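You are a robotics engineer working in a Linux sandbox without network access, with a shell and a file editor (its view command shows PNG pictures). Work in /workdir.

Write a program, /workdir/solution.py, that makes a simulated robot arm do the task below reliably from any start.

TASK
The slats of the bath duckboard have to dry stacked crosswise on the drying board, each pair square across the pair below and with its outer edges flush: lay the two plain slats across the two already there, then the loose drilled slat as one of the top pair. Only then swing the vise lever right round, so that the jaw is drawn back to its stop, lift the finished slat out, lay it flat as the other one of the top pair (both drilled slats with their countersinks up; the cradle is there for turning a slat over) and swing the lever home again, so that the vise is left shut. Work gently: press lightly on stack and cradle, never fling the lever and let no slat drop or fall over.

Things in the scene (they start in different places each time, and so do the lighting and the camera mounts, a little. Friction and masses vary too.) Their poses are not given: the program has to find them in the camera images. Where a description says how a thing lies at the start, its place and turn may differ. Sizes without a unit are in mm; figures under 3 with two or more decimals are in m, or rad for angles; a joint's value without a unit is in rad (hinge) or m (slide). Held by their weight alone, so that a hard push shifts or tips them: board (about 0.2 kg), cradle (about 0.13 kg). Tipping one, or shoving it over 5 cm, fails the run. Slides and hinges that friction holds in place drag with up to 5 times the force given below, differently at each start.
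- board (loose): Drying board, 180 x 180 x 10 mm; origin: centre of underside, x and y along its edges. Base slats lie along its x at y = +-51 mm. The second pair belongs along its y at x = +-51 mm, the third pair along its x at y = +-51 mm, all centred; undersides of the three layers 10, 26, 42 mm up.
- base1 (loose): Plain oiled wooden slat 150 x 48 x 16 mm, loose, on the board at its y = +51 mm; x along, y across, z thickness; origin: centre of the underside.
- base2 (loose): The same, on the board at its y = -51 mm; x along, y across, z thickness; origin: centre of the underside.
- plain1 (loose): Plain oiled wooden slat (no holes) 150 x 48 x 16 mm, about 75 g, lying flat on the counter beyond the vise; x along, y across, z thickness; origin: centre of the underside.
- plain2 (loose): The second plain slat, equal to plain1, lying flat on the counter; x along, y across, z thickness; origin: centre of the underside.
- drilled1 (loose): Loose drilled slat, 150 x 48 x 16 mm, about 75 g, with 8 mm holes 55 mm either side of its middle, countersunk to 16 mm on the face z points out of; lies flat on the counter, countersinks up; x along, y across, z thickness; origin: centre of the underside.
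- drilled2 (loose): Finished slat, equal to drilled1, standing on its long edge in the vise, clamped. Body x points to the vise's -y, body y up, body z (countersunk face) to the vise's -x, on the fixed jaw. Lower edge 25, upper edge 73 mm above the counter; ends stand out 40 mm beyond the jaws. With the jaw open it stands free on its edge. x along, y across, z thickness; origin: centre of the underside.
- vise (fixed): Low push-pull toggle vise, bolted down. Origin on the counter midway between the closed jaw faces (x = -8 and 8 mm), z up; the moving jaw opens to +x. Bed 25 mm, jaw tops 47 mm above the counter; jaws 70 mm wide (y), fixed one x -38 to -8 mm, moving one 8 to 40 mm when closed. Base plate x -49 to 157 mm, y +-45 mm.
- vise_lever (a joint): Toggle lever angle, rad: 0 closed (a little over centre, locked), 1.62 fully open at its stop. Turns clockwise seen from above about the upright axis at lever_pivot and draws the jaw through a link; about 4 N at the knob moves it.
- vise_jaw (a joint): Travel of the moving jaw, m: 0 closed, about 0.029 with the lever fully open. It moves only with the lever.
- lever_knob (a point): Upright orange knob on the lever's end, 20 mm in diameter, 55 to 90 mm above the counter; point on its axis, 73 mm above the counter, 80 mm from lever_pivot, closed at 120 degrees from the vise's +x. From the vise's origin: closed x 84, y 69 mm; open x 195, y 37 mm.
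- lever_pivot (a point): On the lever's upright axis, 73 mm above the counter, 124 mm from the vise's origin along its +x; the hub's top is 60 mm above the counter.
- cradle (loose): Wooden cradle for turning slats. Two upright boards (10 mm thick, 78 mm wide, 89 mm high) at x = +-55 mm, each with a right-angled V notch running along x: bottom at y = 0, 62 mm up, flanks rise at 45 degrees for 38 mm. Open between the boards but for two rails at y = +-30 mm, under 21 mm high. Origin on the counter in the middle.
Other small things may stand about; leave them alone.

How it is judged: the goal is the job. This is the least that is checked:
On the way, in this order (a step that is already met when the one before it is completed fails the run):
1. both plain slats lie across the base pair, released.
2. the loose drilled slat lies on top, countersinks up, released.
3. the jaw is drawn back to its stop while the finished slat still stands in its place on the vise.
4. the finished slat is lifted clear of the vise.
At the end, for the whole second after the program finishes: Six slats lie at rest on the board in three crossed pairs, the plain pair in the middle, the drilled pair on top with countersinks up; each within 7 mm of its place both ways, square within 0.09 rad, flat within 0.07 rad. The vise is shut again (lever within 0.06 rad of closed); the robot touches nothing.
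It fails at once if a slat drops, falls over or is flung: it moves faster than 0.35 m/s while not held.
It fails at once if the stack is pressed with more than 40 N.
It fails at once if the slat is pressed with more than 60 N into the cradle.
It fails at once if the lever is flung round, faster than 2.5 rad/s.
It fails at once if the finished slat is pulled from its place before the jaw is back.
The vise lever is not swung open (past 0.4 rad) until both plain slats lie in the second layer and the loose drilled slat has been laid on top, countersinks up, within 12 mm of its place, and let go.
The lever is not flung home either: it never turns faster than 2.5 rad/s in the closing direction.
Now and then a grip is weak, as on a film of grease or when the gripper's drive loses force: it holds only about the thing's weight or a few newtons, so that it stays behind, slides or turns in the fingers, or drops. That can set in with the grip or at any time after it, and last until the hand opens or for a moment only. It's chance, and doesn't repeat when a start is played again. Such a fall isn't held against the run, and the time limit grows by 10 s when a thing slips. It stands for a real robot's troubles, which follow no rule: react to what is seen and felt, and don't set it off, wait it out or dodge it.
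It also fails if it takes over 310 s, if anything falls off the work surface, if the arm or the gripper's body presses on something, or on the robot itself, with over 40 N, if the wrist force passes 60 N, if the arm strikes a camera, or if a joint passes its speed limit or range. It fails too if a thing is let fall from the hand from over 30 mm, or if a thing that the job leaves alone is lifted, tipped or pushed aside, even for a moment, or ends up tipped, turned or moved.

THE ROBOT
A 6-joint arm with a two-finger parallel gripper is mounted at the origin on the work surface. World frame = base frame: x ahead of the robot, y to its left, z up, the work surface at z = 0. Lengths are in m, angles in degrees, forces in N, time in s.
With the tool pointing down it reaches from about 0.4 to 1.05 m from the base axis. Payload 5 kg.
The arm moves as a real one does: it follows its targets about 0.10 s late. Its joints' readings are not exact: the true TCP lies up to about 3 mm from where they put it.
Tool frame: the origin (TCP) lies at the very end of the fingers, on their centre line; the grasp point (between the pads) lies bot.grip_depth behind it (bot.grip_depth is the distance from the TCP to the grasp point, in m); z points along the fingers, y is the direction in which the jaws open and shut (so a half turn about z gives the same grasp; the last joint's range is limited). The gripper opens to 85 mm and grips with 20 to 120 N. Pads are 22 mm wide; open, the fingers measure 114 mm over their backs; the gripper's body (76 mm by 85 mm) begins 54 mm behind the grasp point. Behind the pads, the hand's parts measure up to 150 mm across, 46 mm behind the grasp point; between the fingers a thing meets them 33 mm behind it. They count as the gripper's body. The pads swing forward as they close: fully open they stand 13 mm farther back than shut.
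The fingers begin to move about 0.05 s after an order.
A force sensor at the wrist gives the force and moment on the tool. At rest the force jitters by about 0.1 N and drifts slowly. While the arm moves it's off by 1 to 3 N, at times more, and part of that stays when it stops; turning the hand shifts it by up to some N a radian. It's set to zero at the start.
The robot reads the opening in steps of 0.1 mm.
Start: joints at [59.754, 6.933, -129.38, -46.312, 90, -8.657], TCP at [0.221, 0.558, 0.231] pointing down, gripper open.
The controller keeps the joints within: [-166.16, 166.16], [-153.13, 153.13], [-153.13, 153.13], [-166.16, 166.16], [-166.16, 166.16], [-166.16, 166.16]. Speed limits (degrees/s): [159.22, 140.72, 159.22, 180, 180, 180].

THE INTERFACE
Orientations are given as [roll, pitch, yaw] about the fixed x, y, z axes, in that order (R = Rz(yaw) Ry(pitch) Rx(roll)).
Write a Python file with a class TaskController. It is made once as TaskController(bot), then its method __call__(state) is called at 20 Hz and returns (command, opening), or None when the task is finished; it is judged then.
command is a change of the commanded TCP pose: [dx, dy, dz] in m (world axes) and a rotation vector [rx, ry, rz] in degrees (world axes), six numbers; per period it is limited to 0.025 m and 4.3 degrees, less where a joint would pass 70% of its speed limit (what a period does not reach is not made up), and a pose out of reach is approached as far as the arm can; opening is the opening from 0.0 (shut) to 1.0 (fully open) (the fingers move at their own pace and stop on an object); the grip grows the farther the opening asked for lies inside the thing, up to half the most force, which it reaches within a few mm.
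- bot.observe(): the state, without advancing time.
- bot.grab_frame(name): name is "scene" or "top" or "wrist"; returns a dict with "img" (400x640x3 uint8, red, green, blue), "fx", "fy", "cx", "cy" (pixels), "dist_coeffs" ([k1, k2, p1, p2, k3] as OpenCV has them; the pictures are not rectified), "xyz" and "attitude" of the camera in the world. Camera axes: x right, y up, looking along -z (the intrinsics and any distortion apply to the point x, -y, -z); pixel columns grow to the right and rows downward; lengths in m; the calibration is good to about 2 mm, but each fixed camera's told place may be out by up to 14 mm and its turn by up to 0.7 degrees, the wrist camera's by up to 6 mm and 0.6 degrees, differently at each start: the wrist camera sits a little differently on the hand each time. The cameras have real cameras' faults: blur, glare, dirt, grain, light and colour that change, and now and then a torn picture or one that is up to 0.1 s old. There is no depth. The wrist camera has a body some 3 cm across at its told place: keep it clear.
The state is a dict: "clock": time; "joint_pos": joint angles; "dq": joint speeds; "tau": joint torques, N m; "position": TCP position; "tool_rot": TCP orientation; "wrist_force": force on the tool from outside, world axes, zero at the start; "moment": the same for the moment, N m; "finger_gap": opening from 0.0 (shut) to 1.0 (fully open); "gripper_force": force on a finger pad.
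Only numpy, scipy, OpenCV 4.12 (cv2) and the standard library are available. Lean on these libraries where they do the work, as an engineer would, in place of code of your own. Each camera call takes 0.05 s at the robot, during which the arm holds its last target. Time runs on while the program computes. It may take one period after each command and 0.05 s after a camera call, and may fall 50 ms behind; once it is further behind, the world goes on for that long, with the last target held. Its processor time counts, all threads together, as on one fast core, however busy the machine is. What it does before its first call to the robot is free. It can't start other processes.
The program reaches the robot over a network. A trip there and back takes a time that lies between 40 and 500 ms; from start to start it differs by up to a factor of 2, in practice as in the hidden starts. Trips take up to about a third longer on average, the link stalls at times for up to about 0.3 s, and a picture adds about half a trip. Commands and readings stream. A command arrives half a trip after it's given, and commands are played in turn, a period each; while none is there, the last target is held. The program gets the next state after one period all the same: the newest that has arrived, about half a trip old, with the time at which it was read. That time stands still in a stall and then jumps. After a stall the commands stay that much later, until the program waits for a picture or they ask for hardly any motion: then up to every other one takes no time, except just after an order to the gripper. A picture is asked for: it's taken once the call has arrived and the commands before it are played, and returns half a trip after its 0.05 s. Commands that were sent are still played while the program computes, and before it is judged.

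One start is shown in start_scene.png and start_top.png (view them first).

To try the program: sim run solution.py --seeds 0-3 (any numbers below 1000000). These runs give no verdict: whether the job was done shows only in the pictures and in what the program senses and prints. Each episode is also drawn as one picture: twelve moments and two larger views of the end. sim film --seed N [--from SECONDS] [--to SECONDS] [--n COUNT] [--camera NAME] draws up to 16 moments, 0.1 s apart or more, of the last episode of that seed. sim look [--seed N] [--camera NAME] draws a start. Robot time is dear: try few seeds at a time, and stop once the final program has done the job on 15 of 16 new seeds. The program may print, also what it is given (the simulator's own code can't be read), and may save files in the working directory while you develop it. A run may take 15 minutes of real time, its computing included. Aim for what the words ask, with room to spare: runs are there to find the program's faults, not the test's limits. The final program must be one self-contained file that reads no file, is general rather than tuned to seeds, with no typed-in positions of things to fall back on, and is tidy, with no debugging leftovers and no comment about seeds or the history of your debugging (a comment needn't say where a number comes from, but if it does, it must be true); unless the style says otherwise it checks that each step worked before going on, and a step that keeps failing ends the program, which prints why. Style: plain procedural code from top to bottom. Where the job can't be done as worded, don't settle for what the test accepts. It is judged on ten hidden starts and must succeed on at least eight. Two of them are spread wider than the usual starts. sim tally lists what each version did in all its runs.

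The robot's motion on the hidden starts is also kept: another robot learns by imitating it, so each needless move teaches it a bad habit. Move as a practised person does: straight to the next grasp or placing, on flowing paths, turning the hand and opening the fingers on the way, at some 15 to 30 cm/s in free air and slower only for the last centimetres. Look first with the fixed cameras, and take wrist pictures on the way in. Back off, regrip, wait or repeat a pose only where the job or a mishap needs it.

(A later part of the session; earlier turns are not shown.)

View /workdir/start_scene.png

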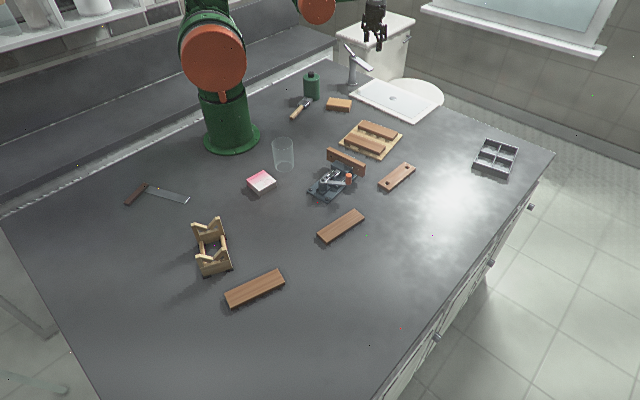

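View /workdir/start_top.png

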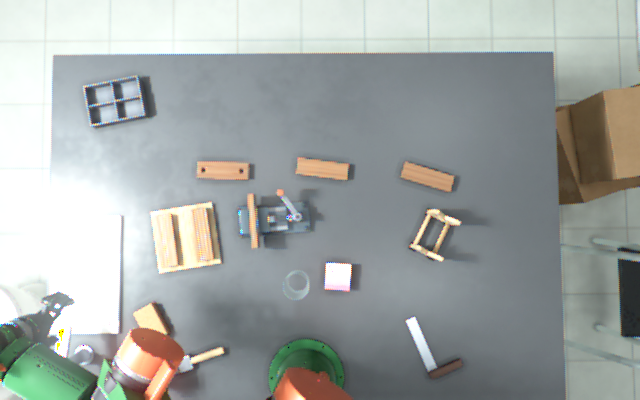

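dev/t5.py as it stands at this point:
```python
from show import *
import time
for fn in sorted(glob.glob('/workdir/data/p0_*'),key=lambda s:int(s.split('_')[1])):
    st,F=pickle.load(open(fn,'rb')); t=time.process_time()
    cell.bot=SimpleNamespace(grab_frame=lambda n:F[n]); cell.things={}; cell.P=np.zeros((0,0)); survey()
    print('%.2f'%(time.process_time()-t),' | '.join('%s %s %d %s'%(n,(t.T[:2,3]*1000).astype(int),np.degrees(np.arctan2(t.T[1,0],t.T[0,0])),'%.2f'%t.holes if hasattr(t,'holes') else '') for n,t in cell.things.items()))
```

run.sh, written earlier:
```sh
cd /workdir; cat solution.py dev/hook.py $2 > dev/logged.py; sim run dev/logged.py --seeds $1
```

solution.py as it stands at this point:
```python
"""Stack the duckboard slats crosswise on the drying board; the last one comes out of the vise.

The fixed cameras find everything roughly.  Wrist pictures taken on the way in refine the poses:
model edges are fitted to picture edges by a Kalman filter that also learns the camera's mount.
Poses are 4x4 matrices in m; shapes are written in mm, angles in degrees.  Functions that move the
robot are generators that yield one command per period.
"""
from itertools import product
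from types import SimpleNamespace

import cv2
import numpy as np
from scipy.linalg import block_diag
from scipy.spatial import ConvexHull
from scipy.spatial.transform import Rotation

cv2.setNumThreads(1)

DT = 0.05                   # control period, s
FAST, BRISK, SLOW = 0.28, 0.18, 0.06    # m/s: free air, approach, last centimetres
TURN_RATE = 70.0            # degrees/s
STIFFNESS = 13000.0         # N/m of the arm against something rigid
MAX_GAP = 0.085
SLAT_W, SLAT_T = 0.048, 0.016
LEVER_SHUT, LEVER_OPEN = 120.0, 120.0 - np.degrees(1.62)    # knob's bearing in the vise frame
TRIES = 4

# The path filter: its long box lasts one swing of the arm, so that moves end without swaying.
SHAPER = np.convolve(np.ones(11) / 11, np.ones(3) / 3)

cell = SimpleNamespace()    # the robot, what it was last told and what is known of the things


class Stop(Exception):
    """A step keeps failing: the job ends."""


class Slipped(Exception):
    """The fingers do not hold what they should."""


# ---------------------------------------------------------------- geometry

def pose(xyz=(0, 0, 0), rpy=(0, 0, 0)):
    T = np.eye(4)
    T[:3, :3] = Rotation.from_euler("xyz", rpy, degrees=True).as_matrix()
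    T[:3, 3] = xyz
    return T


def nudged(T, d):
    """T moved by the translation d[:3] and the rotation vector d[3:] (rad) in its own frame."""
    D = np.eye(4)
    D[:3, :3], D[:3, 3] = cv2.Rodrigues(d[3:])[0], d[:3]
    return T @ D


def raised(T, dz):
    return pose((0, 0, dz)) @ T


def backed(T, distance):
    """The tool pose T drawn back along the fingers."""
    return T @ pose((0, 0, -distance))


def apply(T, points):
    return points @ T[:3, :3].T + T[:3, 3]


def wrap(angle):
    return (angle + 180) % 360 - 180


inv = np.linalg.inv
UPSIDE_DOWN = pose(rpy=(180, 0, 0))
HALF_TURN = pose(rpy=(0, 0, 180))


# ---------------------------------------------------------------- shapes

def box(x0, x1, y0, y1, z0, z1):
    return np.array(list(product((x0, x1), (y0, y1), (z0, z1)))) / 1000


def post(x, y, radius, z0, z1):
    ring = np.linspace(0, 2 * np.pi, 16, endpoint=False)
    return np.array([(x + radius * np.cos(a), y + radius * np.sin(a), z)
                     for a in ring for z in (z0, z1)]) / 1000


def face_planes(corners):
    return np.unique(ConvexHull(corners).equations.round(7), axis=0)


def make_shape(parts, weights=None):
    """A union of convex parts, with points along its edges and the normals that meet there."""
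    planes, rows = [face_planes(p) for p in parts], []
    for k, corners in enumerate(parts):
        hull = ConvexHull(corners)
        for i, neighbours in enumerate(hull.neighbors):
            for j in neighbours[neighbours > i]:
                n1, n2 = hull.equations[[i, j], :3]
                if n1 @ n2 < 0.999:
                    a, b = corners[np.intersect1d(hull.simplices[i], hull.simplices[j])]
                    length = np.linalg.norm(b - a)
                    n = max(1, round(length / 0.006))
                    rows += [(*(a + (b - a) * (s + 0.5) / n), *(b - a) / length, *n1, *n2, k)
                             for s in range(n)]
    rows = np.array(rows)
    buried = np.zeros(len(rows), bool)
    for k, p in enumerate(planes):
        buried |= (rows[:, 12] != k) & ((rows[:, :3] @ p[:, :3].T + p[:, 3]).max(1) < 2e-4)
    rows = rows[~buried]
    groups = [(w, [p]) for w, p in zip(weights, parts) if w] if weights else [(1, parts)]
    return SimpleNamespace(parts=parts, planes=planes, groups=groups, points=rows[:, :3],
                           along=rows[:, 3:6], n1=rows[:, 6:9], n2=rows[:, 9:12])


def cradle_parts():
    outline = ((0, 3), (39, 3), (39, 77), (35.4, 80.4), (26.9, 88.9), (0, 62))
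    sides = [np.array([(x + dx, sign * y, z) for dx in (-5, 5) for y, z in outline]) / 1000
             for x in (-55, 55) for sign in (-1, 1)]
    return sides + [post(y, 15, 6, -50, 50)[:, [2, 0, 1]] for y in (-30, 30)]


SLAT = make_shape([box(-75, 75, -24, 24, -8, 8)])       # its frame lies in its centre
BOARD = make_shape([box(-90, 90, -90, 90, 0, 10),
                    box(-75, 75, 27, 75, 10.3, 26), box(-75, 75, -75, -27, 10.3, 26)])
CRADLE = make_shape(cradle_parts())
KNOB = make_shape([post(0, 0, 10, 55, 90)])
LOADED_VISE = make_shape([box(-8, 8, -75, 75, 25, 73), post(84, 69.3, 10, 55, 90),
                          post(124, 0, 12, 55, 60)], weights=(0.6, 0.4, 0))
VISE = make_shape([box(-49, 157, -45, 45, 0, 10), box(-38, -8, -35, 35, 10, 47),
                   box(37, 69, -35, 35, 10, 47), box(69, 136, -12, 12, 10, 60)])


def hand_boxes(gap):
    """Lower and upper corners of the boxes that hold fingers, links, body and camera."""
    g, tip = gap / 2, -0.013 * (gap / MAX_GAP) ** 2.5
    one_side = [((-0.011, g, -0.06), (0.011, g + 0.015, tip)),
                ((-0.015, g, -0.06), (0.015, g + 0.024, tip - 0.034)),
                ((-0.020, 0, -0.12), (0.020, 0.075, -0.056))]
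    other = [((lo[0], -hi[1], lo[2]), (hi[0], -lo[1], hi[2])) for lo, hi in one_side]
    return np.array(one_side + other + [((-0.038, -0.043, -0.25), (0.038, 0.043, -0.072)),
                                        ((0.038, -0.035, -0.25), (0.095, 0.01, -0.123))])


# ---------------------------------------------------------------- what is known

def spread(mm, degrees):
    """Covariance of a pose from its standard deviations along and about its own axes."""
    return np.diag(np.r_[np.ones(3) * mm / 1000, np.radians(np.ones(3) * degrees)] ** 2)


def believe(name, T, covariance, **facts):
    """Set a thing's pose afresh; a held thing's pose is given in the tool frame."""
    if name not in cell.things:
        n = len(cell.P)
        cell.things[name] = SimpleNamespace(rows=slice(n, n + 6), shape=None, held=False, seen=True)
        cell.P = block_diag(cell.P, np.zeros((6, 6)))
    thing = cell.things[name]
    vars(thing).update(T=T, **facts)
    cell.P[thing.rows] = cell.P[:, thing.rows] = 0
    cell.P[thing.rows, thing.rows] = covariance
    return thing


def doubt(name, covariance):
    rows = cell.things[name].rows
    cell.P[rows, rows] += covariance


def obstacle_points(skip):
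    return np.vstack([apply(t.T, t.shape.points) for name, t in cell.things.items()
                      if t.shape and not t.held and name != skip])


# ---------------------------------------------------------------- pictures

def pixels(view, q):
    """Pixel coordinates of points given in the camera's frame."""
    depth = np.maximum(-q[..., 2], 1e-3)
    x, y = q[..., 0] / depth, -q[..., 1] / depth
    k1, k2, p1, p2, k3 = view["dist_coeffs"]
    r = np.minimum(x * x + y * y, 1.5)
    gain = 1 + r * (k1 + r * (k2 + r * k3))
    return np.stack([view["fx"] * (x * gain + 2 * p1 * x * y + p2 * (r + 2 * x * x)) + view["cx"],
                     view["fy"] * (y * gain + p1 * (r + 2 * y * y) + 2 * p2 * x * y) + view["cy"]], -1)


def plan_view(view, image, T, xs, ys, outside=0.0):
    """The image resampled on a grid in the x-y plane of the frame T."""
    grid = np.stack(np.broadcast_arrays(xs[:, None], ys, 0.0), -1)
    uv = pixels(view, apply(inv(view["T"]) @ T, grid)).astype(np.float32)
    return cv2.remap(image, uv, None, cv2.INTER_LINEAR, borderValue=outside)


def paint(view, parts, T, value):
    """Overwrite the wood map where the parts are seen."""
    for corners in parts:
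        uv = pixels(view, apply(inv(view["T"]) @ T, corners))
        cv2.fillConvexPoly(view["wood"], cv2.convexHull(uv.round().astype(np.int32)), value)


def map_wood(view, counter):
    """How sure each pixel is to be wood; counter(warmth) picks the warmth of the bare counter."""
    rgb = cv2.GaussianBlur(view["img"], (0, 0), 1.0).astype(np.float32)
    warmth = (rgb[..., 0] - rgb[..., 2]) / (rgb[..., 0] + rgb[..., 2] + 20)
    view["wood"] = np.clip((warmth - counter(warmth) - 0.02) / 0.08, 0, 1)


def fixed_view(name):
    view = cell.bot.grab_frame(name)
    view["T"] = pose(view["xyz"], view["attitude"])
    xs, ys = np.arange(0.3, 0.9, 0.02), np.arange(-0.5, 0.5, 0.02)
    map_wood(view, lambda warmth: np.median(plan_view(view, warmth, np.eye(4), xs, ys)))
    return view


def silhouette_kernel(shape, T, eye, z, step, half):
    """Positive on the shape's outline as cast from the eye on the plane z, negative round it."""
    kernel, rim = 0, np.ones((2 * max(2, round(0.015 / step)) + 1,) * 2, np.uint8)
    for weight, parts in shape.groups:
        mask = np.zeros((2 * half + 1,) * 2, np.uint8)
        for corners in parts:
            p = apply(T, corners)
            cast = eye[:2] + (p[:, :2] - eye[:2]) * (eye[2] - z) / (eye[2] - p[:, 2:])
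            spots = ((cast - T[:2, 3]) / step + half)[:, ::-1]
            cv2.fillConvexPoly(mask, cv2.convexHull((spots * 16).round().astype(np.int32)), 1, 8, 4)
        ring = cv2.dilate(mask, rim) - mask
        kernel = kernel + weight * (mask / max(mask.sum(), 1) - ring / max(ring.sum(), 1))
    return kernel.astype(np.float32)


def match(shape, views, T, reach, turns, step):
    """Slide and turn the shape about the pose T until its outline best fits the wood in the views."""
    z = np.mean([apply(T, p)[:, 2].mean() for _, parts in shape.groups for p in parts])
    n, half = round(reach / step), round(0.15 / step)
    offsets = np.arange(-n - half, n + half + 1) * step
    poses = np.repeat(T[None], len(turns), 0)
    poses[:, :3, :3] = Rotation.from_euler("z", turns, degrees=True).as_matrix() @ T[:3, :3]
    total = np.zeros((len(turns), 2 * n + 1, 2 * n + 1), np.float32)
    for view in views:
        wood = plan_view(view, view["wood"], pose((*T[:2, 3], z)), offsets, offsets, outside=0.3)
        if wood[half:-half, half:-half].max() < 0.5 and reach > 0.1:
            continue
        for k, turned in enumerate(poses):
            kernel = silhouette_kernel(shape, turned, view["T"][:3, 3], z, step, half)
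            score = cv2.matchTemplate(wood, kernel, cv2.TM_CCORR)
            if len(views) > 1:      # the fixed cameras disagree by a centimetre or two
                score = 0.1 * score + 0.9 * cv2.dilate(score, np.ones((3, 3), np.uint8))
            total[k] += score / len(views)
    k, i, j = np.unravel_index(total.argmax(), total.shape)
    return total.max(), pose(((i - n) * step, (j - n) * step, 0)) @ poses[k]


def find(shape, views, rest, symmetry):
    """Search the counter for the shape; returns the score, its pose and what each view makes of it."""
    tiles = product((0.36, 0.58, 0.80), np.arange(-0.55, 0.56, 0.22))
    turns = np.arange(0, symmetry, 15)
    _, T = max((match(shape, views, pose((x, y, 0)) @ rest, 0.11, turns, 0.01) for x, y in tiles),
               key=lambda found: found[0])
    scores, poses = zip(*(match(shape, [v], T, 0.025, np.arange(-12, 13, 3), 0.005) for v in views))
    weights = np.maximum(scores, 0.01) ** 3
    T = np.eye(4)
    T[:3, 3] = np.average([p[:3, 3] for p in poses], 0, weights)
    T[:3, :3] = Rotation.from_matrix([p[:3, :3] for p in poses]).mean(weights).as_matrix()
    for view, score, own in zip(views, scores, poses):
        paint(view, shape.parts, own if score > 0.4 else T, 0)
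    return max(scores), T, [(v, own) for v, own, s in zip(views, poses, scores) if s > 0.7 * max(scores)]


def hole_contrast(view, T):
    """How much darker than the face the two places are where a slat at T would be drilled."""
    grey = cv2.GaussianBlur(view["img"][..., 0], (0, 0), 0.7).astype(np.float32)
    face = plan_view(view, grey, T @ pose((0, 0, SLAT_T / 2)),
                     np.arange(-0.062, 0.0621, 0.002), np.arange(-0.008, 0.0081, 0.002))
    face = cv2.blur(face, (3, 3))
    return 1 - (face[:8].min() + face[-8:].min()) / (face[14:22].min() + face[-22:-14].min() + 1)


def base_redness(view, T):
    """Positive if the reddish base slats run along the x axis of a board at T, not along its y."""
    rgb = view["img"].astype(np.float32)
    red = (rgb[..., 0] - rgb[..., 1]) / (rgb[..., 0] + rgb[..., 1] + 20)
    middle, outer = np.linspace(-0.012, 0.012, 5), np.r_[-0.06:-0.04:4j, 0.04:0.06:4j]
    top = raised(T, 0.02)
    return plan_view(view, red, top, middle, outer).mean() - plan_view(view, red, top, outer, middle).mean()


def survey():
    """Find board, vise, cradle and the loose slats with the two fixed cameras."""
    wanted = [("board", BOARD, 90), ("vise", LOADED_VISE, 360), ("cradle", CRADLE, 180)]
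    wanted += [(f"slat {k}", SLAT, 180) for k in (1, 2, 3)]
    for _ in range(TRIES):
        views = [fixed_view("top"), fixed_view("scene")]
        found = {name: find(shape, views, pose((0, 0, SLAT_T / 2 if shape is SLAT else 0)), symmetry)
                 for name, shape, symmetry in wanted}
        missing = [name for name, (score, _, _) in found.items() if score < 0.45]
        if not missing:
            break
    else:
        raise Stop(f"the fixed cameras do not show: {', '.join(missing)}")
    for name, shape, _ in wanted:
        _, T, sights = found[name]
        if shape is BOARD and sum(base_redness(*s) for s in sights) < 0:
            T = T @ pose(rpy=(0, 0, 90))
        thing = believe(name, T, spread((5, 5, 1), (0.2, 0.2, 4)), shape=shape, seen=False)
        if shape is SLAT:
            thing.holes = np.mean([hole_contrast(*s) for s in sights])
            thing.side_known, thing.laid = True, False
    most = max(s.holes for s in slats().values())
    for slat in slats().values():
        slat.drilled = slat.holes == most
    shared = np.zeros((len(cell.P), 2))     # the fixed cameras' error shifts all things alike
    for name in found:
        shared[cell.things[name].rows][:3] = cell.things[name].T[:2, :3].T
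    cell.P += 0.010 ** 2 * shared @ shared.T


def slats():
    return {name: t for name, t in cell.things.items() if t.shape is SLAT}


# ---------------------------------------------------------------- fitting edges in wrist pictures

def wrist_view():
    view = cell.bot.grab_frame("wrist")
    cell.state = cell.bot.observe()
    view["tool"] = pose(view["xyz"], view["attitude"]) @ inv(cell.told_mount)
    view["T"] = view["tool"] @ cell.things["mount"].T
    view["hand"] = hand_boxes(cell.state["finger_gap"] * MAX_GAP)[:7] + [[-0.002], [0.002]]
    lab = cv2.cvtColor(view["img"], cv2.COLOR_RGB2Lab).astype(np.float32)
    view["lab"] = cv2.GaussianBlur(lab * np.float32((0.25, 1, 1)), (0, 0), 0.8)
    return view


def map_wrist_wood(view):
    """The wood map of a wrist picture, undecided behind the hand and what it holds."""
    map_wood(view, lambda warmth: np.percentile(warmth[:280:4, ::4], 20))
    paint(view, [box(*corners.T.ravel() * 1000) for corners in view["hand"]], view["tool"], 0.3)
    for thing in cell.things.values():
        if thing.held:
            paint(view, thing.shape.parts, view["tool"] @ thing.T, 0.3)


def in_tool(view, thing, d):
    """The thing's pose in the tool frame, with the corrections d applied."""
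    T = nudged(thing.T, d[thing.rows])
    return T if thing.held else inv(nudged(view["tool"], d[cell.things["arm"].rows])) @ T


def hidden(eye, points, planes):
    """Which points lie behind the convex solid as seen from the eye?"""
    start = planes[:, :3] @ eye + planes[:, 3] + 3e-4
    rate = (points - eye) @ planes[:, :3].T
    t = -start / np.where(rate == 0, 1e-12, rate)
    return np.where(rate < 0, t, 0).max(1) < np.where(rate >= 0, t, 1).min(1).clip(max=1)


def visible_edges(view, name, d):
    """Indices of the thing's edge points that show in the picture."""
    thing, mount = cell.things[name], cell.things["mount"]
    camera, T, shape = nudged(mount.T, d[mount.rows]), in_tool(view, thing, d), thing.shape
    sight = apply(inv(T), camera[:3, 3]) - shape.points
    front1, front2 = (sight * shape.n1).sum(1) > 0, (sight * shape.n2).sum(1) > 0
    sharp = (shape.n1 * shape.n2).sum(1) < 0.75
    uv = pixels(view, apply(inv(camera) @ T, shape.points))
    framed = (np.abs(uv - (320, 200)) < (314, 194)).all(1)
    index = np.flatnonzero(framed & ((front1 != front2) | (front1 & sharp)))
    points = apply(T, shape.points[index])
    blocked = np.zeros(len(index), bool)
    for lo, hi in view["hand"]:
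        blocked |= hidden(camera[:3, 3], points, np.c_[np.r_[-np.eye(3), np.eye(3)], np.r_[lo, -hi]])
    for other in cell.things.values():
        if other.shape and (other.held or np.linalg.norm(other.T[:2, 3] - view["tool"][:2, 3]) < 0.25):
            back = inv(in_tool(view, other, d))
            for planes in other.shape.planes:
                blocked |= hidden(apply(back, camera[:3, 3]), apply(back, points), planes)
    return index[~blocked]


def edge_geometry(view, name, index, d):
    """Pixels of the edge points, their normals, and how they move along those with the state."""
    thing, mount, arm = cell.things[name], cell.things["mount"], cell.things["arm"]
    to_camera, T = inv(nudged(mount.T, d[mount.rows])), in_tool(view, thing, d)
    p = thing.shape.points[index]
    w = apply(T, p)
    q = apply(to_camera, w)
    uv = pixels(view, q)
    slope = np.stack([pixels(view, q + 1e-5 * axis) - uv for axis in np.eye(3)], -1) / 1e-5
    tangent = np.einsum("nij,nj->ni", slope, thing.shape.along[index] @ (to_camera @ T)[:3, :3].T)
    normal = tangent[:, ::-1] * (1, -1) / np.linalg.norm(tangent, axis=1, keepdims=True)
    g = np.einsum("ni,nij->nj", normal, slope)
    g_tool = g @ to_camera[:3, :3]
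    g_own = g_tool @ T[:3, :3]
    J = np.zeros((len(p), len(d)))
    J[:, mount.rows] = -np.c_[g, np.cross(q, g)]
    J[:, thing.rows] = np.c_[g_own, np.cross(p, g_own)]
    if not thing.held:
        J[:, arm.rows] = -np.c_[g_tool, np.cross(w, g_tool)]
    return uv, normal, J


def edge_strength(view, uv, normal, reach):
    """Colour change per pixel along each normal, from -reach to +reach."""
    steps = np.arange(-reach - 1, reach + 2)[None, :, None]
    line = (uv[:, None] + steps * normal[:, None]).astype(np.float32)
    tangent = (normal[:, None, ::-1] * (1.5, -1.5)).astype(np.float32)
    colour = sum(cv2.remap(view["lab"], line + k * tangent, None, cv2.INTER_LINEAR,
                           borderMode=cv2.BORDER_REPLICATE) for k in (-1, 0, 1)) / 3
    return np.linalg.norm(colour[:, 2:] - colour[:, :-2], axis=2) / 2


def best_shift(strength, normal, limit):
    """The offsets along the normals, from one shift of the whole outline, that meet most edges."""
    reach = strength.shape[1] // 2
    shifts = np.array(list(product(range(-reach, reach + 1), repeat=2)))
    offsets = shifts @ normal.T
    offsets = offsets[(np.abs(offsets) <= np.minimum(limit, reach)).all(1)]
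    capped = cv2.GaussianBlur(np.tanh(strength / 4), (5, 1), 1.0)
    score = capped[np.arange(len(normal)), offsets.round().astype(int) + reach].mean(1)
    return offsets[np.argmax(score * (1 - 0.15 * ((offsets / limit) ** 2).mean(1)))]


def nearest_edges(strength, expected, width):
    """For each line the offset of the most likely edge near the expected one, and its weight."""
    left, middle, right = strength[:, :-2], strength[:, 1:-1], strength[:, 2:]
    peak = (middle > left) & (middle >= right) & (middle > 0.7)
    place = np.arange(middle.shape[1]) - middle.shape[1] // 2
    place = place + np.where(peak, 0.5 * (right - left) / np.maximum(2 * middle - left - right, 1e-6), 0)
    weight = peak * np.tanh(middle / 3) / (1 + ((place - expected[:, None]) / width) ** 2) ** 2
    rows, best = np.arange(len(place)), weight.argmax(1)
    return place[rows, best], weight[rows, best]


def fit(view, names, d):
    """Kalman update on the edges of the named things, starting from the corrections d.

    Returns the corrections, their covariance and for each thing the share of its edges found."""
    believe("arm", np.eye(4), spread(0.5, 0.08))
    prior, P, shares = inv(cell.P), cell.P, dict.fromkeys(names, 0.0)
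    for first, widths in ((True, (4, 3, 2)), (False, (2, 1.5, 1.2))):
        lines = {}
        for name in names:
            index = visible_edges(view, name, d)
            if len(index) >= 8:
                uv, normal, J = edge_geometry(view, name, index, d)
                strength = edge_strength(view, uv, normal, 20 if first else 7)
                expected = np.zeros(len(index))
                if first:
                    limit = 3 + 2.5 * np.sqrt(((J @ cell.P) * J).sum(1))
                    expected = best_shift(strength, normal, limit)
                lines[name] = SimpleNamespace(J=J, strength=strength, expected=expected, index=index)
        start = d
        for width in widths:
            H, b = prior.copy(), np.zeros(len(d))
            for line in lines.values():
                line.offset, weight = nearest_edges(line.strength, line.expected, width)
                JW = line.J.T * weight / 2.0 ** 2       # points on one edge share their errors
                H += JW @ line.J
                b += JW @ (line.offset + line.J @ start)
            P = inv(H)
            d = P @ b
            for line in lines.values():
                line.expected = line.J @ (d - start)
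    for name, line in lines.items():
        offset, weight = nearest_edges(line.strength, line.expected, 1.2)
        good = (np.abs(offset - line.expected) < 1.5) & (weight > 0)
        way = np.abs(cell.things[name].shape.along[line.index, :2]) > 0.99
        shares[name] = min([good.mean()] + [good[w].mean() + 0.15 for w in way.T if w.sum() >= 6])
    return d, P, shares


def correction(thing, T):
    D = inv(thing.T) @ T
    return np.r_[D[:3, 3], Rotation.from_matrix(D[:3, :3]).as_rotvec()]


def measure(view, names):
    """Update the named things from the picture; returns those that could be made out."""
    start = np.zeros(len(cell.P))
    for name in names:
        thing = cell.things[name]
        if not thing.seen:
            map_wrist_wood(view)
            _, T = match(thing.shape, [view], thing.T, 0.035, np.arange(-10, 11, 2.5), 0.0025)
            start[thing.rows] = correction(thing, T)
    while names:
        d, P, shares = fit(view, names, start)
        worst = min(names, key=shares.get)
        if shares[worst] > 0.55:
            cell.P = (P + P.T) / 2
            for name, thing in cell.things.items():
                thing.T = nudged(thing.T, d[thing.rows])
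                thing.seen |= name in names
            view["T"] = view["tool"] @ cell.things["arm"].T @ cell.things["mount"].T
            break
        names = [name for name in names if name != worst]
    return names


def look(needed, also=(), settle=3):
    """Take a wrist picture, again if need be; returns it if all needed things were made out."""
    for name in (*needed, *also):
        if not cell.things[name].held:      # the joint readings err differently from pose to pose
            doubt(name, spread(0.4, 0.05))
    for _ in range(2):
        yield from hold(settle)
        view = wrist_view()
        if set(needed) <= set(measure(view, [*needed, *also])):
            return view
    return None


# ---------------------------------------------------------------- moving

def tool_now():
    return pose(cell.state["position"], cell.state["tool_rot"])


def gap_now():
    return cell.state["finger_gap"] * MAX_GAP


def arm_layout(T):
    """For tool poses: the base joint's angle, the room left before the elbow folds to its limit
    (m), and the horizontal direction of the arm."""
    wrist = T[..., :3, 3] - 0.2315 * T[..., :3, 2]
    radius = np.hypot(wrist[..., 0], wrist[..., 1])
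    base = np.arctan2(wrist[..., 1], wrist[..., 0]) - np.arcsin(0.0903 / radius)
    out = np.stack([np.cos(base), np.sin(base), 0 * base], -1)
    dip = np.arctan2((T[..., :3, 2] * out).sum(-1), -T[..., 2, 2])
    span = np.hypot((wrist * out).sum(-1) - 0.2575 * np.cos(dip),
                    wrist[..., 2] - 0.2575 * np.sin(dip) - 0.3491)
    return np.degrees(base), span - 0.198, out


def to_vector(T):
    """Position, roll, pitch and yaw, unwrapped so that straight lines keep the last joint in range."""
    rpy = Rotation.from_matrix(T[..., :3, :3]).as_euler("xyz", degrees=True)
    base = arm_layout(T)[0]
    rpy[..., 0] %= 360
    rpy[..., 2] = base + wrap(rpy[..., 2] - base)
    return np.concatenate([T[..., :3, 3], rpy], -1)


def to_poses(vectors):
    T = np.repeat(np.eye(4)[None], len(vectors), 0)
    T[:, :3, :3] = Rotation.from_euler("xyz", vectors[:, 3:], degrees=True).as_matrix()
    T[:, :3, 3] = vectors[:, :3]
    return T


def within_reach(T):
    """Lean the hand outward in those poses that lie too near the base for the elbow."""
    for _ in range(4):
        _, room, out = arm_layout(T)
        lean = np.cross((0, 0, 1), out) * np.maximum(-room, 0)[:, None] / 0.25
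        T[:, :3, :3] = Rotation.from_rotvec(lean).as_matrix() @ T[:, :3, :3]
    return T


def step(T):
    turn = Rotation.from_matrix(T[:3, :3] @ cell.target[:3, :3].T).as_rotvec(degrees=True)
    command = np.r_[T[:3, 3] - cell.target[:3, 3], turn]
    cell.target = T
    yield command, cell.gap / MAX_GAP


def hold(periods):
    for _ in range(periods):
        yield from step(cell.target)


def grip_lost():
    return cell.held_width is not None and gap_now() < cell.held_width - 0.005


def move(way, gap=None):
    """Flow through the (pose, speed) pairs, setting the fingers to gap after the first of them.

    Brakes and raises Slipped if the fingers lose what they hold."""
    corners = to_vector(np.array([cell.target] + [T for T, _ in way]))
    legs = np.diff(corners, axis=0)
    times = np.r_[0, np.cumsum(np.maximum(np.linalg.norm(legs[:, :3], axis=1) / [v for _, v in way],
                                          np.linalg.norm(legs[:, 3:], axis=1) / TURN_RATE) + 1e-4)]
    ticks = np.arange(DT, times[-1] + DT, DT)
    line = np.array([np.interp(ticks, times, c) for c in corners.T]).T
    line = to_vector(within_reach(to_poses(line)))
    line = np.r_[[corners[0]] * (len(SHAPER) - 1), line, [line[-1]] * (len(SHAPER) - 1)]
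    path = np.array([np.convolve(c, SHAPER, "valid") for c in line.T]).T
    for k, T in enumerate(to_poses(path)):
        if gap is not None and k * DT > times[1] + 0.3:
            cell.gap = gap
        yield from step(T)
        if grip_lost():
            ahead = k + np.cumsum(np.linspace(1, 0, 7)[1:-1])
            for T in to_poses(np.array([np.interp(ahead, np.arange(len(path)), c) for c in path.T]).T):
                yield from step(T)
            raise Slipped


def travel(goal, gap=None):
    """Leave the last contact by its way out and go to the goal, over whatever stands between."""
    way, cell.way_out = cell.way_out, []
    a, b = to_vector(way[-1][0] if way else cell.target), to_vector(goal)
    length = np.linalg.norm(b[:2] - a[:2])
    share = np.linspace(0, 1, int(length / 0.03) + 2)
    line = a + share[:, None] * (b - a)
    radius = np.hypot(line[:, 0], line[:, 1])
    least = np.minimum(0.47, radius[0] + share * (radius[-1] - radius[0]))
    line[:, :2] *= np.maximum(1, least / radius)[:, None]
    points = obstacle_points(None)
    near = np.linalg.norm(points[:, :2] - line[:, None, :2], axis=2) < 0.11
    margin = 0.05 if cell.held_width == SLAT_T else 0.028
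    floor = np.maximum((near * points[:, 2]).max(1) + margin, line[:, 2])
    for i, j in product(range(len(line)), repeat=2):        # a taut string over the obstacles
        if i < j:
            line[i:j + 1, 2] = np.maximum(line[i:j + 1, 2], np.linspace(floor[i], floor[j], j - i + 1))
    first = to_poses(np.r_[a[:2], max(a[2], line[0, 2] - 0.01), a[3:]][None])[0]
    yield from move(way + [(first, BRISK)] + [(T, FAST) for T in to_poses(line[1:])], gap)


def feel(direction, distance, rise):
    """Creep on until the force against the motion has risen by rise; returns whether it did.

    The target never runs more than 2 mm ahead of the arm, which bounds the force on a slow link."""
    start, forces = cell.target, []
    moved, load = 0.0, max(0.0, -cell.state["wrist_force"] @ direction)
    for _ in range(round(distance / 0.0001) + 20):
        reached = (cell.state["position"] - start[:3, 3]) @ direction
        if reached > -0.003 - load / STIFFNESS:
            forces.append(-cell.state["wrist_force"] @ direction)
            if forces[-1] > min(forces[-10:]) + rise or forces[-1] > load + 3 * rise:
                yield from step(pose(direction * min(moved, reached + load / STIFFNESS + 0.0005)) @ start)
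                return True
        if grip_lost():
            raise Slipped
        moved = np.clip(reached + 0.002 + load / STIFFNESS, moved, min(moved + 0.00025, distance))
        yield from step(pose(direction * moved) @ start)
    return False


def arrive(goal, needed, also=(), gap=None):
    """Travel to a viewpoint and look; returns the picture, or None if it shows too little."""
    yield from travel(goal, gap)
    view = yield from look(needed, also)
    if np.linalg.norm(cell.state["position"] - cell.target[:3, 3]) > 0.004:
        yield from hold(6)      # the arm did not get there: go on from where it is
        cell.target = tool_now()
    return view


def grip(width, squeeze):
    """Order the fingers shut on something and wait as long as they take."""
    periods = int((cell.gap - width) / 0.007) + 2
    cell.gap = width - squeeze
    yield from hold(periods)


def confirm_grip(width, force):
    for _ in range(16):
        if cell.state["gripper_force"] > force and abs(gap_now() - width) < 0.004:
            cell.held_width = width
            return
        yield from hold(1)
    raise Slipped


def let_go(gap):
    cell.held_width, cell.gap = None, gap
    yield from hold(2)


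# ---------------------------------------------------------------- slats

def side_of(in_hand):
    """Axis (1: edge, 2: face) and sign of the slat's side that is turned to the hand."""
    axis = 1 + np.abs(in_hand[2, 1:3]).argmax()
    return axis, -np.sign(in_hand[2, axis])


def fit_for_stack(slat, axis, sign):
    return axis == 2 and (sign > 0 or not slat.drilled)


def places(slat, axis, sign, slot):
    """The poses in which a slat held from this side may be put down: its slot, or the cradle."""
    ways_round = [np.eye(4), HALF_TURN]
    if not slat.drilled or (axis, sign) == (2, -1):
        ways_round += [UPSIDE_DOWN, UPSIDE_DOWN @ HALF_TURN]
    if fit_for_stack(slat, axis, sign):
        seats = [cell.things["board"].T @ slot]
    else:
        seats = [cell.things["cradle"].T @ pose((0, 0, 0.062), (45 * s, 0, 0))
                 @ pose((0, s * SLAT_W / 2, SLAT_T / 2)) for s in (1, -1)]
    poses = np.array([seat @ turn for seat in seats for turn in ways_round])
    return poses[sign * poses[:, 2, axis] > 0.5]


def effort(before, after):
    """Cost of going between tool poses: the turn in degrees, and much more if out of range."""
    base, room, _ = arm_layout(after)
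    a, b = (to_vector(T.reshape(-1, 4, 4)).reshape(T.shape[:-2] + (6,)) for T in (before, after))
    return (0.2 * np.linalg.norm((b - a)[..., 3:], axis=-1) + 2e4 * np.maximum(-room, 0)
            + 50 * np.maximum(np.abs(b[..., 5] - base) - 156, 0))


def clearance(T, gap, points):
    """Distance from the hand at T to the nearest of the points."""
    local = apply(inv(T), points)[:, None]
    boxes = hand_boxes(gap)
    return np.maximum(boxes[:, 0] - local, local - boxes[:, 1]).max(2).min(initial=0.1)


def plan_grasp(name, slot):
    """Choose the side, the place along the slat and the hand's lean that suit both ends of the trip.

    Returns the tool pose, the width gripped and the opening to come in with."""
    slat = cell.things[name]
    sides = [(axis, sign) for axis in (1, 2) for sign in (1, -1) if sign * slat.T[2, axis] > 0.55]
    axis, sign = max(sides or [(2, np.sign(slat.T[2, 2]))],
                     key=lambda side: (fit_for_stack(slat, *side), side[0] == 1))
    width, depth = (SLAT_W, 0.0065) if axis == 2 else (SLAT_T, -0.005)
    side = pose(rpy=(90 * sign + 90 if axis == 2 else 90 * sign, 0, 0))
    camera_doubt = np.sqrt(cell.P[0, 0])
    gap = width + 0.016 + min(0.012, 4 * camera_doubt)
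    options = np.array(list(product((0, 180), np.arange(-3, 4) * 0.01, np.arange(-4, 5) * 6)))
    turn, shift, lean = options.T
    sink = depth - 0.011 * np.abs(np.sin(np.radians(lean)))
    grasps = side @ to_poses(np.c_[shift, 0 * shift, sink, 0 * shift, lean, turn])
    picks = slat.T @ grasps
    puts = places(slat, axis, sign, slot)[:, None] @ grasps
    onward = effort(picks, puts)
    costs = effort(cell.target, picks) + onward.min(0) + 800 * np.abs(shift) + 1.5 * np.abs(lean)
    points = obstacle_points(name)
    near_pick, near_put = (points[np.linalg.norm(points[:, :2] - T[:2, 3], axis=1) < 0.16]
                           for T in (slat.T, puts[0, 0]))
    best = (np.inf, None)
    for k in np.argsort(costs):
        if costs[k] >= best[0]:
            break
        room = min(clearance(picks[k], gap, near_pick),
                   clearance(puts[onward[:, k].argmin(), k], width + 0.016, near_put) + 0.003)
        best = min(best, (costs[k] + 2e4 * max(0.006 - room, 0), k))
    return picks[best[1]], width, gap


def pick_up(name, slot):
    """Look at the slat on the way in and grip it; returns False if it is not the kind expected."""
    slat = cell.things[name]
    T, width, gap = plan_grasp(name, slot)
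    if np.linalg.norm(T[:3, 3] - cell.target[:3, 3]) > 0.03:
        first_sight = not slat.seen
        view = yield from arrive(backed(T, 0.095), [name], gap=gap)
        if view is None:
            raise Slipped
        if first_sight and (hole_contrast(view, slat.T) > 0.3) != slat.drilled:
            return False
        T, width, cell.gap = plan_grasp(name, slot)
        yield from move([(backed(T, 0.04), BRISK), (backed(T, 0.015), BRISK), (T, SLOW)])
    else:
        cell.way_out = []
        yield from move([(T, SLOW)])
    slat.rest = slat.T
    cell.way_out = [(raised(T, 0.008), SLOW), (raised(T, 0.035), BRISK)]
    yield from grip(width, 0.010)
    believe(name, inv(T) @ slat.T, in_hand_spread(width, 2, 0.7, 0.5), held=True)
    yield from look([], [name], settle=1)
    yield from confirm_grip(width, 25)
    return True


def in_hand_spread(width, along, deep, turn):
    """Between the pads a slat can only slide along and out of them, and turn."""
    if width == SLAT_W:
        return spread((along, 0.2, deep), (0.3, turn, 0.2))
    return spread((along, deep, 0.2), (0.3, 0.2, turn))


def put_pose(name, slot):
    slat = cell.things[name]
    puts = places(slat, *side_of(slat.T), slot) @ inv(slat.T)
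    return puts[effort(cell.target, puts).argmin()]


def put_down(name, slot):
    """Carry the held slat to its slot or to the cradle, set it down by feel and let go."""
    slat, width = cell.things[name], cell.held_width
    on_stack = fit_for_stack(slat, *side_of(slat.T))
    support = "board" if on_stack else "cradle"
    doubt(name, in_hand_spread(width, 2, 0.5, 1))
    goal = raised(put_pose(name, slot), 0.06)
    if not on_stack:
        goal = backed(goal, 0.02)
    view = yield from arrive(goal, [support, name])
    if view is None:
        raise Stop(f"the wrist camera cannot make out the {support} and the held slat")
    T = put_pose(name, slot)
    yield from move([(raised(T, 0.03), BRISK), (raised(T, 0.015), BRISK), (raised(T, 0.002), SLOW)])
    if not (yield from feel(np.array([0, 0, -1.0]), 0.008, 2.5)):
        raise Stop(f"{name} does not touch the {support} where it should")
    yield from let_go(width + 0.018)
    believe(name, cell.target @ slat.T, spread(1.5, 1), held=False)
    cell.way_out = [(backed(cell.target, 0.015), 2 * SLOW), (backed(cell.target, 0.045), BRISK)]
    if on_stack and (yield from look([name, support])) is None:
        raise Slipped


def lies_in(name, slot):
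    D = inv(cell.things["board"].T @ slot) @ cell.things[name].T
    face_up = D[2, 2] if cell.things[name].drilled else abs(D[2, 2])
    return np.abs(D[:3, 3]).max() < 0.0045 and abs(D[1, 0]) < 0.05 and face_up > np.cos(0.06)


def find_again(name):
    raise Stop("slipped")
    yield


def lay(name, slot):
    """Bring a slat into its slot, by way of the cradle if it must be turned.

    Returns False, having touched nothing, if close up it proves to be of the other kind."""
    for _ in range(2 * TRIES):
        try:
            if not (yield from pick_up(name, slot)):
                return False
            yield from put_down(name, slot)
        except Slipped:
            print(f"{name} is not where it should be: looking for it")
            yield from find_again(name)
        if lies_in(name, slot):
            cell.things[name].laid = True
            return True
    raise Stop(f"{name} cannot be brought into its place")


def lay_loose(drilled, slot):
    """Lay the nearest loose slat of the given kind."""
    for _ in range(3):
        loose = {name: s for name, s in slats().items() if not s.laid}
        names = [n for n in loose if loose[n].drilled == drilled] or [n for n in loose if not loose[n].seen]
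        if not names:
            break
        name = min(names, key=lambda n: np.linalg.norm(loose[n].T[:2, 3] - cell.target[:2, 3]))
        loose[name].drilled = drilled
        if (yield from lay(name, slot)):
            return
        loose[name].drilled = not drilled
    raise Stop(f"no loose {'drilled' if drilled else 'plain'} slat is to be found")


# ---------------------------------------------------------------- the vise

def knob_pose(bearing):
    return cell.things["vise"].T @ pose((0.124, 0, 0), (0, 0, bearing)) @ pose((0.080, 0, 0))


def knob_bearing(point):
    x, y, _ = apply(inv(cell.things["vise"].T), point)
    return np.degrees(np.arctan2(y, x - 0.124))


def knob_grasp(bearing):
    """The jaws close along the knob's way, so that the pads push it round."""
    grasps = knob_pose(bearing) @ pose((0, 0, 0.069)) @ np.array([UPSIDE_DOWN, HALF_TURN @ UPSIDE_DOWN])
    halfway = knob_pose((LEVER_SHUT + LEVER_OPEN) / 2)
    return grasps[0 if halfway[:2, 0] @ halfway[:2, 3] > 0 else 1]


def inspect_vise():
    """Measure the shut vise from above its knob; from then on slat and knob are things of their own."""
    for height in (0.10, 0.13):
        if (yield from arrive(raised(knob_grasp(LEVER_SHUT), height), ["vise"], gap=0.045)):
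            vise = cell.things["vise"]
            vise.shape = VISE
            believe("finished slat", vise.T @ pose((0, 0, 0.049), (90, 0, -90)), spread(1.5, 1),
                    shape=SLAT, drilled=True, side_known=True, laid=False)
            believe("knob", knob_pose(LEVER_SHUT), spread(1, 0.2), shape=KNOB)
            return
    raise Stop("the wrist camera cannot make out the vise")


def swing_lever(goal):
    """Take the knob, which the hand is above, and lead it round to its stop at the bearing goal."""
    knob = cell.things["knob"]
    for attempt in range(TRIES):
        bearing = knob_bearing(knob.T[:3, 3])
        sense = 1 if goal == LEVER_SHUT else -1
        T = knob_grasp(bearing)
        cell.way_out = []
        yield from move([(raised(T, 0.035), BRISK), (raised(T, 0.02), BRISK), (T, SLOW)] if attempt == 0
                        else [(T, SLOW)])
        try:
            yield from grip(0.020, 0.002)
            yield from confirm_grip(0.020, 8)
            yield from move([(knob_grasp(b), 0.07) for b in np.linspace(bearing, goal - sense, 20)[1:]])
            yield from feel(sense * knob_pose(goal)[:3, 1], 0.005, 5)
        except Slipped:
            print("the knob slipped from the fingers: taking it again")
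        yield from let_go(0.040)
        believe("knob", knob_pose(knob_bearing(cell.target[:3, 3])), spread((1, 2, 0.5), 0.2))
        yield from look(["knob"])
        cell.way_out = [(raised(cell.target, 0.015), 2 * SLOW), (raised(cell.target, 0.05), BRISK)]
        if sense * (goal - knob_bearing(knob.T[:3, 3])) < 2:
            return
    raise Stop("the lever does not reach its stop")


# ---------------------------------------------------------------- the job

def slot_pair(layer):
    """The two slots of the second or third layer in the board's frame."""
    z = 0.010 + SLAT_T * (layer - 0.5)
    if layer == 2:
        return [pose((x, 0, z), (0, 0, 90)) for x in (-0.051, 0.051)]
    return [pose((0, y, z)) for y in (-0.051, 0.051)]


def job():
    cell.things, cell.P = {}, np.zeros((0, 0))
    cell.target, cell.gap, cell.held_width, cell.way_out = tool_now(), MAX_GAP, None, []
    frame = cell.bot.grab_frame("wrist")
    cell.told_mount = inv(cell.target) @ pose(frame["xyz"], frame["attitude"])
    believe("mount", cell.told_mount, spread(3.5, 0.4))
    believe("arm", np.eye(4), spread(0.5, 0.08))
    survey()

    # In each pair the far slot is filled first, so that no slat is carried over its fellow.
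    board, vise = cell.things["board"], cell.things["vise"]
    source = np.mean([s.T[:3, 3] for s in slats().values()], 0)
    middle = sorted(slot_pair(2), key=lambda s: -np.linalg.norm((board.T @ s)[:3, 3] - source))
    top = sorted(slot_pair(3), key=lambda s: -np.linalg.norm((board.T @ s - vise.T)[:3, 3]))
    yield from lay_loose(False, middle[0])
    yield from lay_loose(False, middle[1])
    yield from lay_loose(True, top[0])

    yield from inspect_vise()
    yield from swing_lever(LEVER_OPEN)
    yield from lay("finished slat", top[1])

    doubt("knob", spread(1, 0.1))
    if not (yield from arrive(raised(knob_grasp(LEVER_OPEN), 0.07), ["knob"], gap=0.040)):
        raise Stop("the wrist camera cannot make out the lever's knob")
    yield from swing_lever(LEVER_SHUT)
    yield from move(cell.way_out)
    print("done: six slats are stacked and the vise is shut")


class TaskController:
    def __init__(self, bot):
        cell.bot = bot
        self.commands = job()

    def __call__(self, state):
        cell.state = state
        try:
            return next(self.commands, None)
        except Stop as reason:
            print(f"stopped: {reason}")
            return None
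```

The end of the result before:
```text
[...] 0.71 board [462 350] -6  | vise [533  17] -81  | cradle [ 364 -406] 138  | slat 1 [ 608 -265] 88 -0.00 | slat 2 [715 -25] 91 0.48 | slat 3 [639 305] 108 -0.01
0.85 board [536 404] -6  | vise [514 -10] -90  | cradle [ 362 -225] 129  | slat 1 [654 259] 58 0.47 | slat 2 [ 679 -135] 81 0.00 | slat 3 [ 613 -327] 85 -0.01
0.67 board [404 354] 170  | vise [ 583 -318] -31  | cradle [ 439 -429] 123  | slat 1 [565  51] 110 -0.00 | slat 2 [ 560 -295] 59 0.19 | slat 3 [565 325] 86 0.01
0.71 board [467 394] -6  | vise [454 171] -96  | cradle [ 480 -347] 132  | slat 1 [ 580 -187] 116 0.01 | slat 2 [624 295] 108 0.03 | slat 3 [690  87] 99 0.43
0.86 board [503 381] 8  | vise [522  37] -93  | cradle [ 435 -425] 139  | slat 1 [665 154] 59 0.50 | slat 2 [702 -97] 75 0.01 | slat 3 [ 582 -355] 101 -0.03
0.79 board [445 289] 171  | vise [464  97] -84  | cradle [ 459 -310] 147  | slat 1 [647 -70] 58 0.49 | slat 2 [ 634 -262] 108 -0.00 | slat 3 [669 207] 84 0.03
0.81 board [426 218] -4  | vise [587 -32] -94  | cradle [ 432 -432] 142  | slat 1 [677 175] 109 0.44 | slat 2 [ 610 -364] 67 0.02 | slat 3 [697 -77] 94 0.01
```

```bash
cd /workdir; python3 - <<'E'
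s=open('solution.py').read()
a=s.index('def match('); b=s.index('def hole_contrast')
s=s[:a]+'''def match(shape, view, T, reach, turns, step):
    """Slide and turn the shape about the pose T until its outline best fits the wood in the view."""
    z = np.mean([apply(T, p)[:, 2].mean() for _, parts in shape.groups for p in parts])
    n, half = round(reach / step), round(0.15 / step)
    offsets = np.arange(-n - half, n + half + 1) * step
    wood = plan_view(view, view["wood"], pose((*T[:2, 3], z)), offsets, offsets, outside=0.3)
    if np.count_nonzero(wood > 0.5) < 5:
        return 0.0, T
    poses = np.repeat(T[None], len(turns), 0)
    poses[:, :3, :3] = Rotation.from_euler("z", turns, degrees=True).as_matrix() @ T[:3, :3]
    kernels = [silhouette_kernel(shape, p, view["T"][:3, 3], z, step, half) for p in poses]
    scores = np.array([cv2.matchTemplate(wood, kernel, cv2.TM_CCORR) for kernel in kernels])
    k, i, j = np.unravel_index(scores.argmax(), scores.shape)
    return scores.max(), pose(((i - n) * step, (j - n) * step, 0)) @ poses[k]


def find(shape, views, rest, symmetry):
    """Search the counter for the shape and wipe it from the wood maps.

    Glare may blind a camera, so each one proposes places.  Returns the score, the pose and the
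    (view, pose) pairs of the cameras that see the shape well."""
    proposals = []
    for view in views:
        found = [match(shape, view, pose((x, y, 0)) @ rest, 0.11, np.arange(0, symmetry, 15), 0.01)
                 for x, y in product((0.36, 0.58, 0.80), np.arange(-0.55, 0.56, 0.22))]
        proposals += [T for _, T in sorted(found, key=lambda f: -f[0])[:2]]
    checked = [[match(shape, v, T, 0.03, np.arange(-12, 13, 4), 0.005) for v in views] for T in proposals]
    scores, poses = zip(*max(checked, key=lambda fits: sum(max(s, 0) ** 3 for s, _ in fits)))
    weights = np.maximum(scores, 0.01) ** 3
    T = np.eye(4)
    T[:3, 3] = np.average([p[:3, 3] for p in poses], 0, weights)
    T[:3, :3] = Rotation.from_matrix([p[:3, :3] for p in poses]).mean(weights).as_matrix()
    for view, score, own in zip(views, scores, poses):
        paint(view, shape.parts, own if score > 0.4 else T, 0)
    return max(scores), T, [(v, own) for v, own, s in zip(views, poses, scores) if s > 0.7 * max(scores)]


'''+s[b:]
s=s.replace("match(thing.shape, [view], ","match(thing.shape, view, ")
open('solution.py','w').write(s)
E
cd dev; python3 t5.py; cd ..; bash dev/run.sh 4
```

```text
1.15 board [457 369] 11  | vise [476  28] -94  | cradle [ 425 -375] 131  | slat 1 [592  59] 115 0.45 | slat 2 [ 579 -242] 89 0.00 | slat 3 [637 292] 83 0.01
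1.08 board [431 305] 171  | vise [462  92] -97  | cradle [ 375 -308] 137  | slat 1 [611 245] 97 -0.00 | slat 2 [648  17] 89 0.49 | slat 3 [ 616 -163] 92 -0.01
1.09 board [382 385] 0  | vise [556 -11] -90  | cradle [ 454 -311] 137  | slat 1 [ 620 -277] 100 -0.00 | slat 2 [662 215] 84 0.45 | slat 3 [666 -71] 93 -0.04
1.15 board [477 350] 171  | vise [490  24] -90  | cradle [ 477 -407] 131  | slat 1 [ 592 -332] 92 -0.00 | slat 2 [ 692 -117] 89 0.51 | slat 3 [648 282] 88 -0.00
1.12 board [469 272] -4  | vise [442  94] -98  | cradle [ 400 -260] 135  | slat 1 [565 -52] 86 0.49 | slat 2 [632 232] 75 0.01 | slat 3 [ 539 -242] 104 -0.00
1.09 board [420 217] 1  | vise [459  -2] -94  | cradle [ 452 -359] 139  | slat 1 [715 -72] 97 0.51 | slat 2 [ 590 -169] 98 -0.01 | slat 3 [667 197] 80 0.01
1.15 board [439 282] 3  | vise [496  70] -88  | cradle [ 485 -325] 146  | slat 1 [ 627 -190] 105 0.01 | slat 2 [720 -97] 79 0.53 | slat 3 [679 207] 69 0.01
1.12 board [397 405] -8  | vise [648 197] 169  | cradle [ 502 -419] 158  | slat 1 [ 550 -234] 66 0.48 | slat 2 [689  97] 72 -0.00 | slat 3 [465 214] 23 0.09
1.14 board [446 237] 6  | vise [555  42] -86  | cradle [ 482 -270] 160  | slat 1 [ 628 -327] 82 0.02 | slat 2 [710 -62] 104 -0.00 | slat 3 [626 247] 68 0.50
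1.14 board [462 352] -6  | vise [537  18] -83  | cradle [ 366 -406] 139  | slat 1 [ 608 -265] 88 -0.00 | slat 2 [715 -25] 92 0.49 | slat 3 [639 305] 109 -0.01
1.11 board [536 403] -4  | vise [514 -10] -90  | cradle [ 362 -225] 131  | slat 1 [ 679 -135] 79 -0.00 | slat 2 [657 262] 59 0.47 | slat 3 [ 613 -327] 86 -0.00
1.11 board [404 354] 168  | vise [435 130] -89  | cradle [ 439 -429] 120  | slat 1 [ 565 -305] 59 0.37 | slat 2 [563  53] 109 -0.00 | slat 3 [569 324] 89 0.01
1.11 board [467 394] 173  | vise [454 171] -97  | cradle [ 480 -348] 133  | slat 1 [ 580 -187] 114 0.01 | slat 2 [624 295] 107 0.02 | slat 3 [689  87] 97 0.43
1.11 board [503 381] 8  | vise [525  37] -94  | cradle [ 434 -427] 139  | slat 1 [665 154] 59 0.50 | slat 2 [ 582 -355] 100 -0.03 | slat 3 [704 -95] 75 0.00
1.12 board [444 289] -8  | vise [464  99] -83  | cradle [ 460 -310] 146  | slat 1 [669 207] 84 0.03 | slat 2 [647 -70] 55 0.49 | slat 3 [ 634 -262] 105 0.00
1.11 board [426 218] -4  | vise [582 -32] -91  | cradle [ 432 -429] 140  | slat 1 [677 175] 109 0.44 | slat 2 [ 610 -364] 66 0.02 | slat 3 [697 -80] 97 0.03
seed 4: stopped at 58.90 s: the force at the wrist passed 60 N (58.9 s, 1.29 s of it while the program computed)
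  peaks (forces smoothed over 0.04 s; joint_speed as a share of its limit): {'wrist_N': 60.26, 'joint_speed': 0.39}
  printed:
    log 219865_6556
seed 4 drawn, picture: /workdir/pics/film_19_4.png
1 run
```

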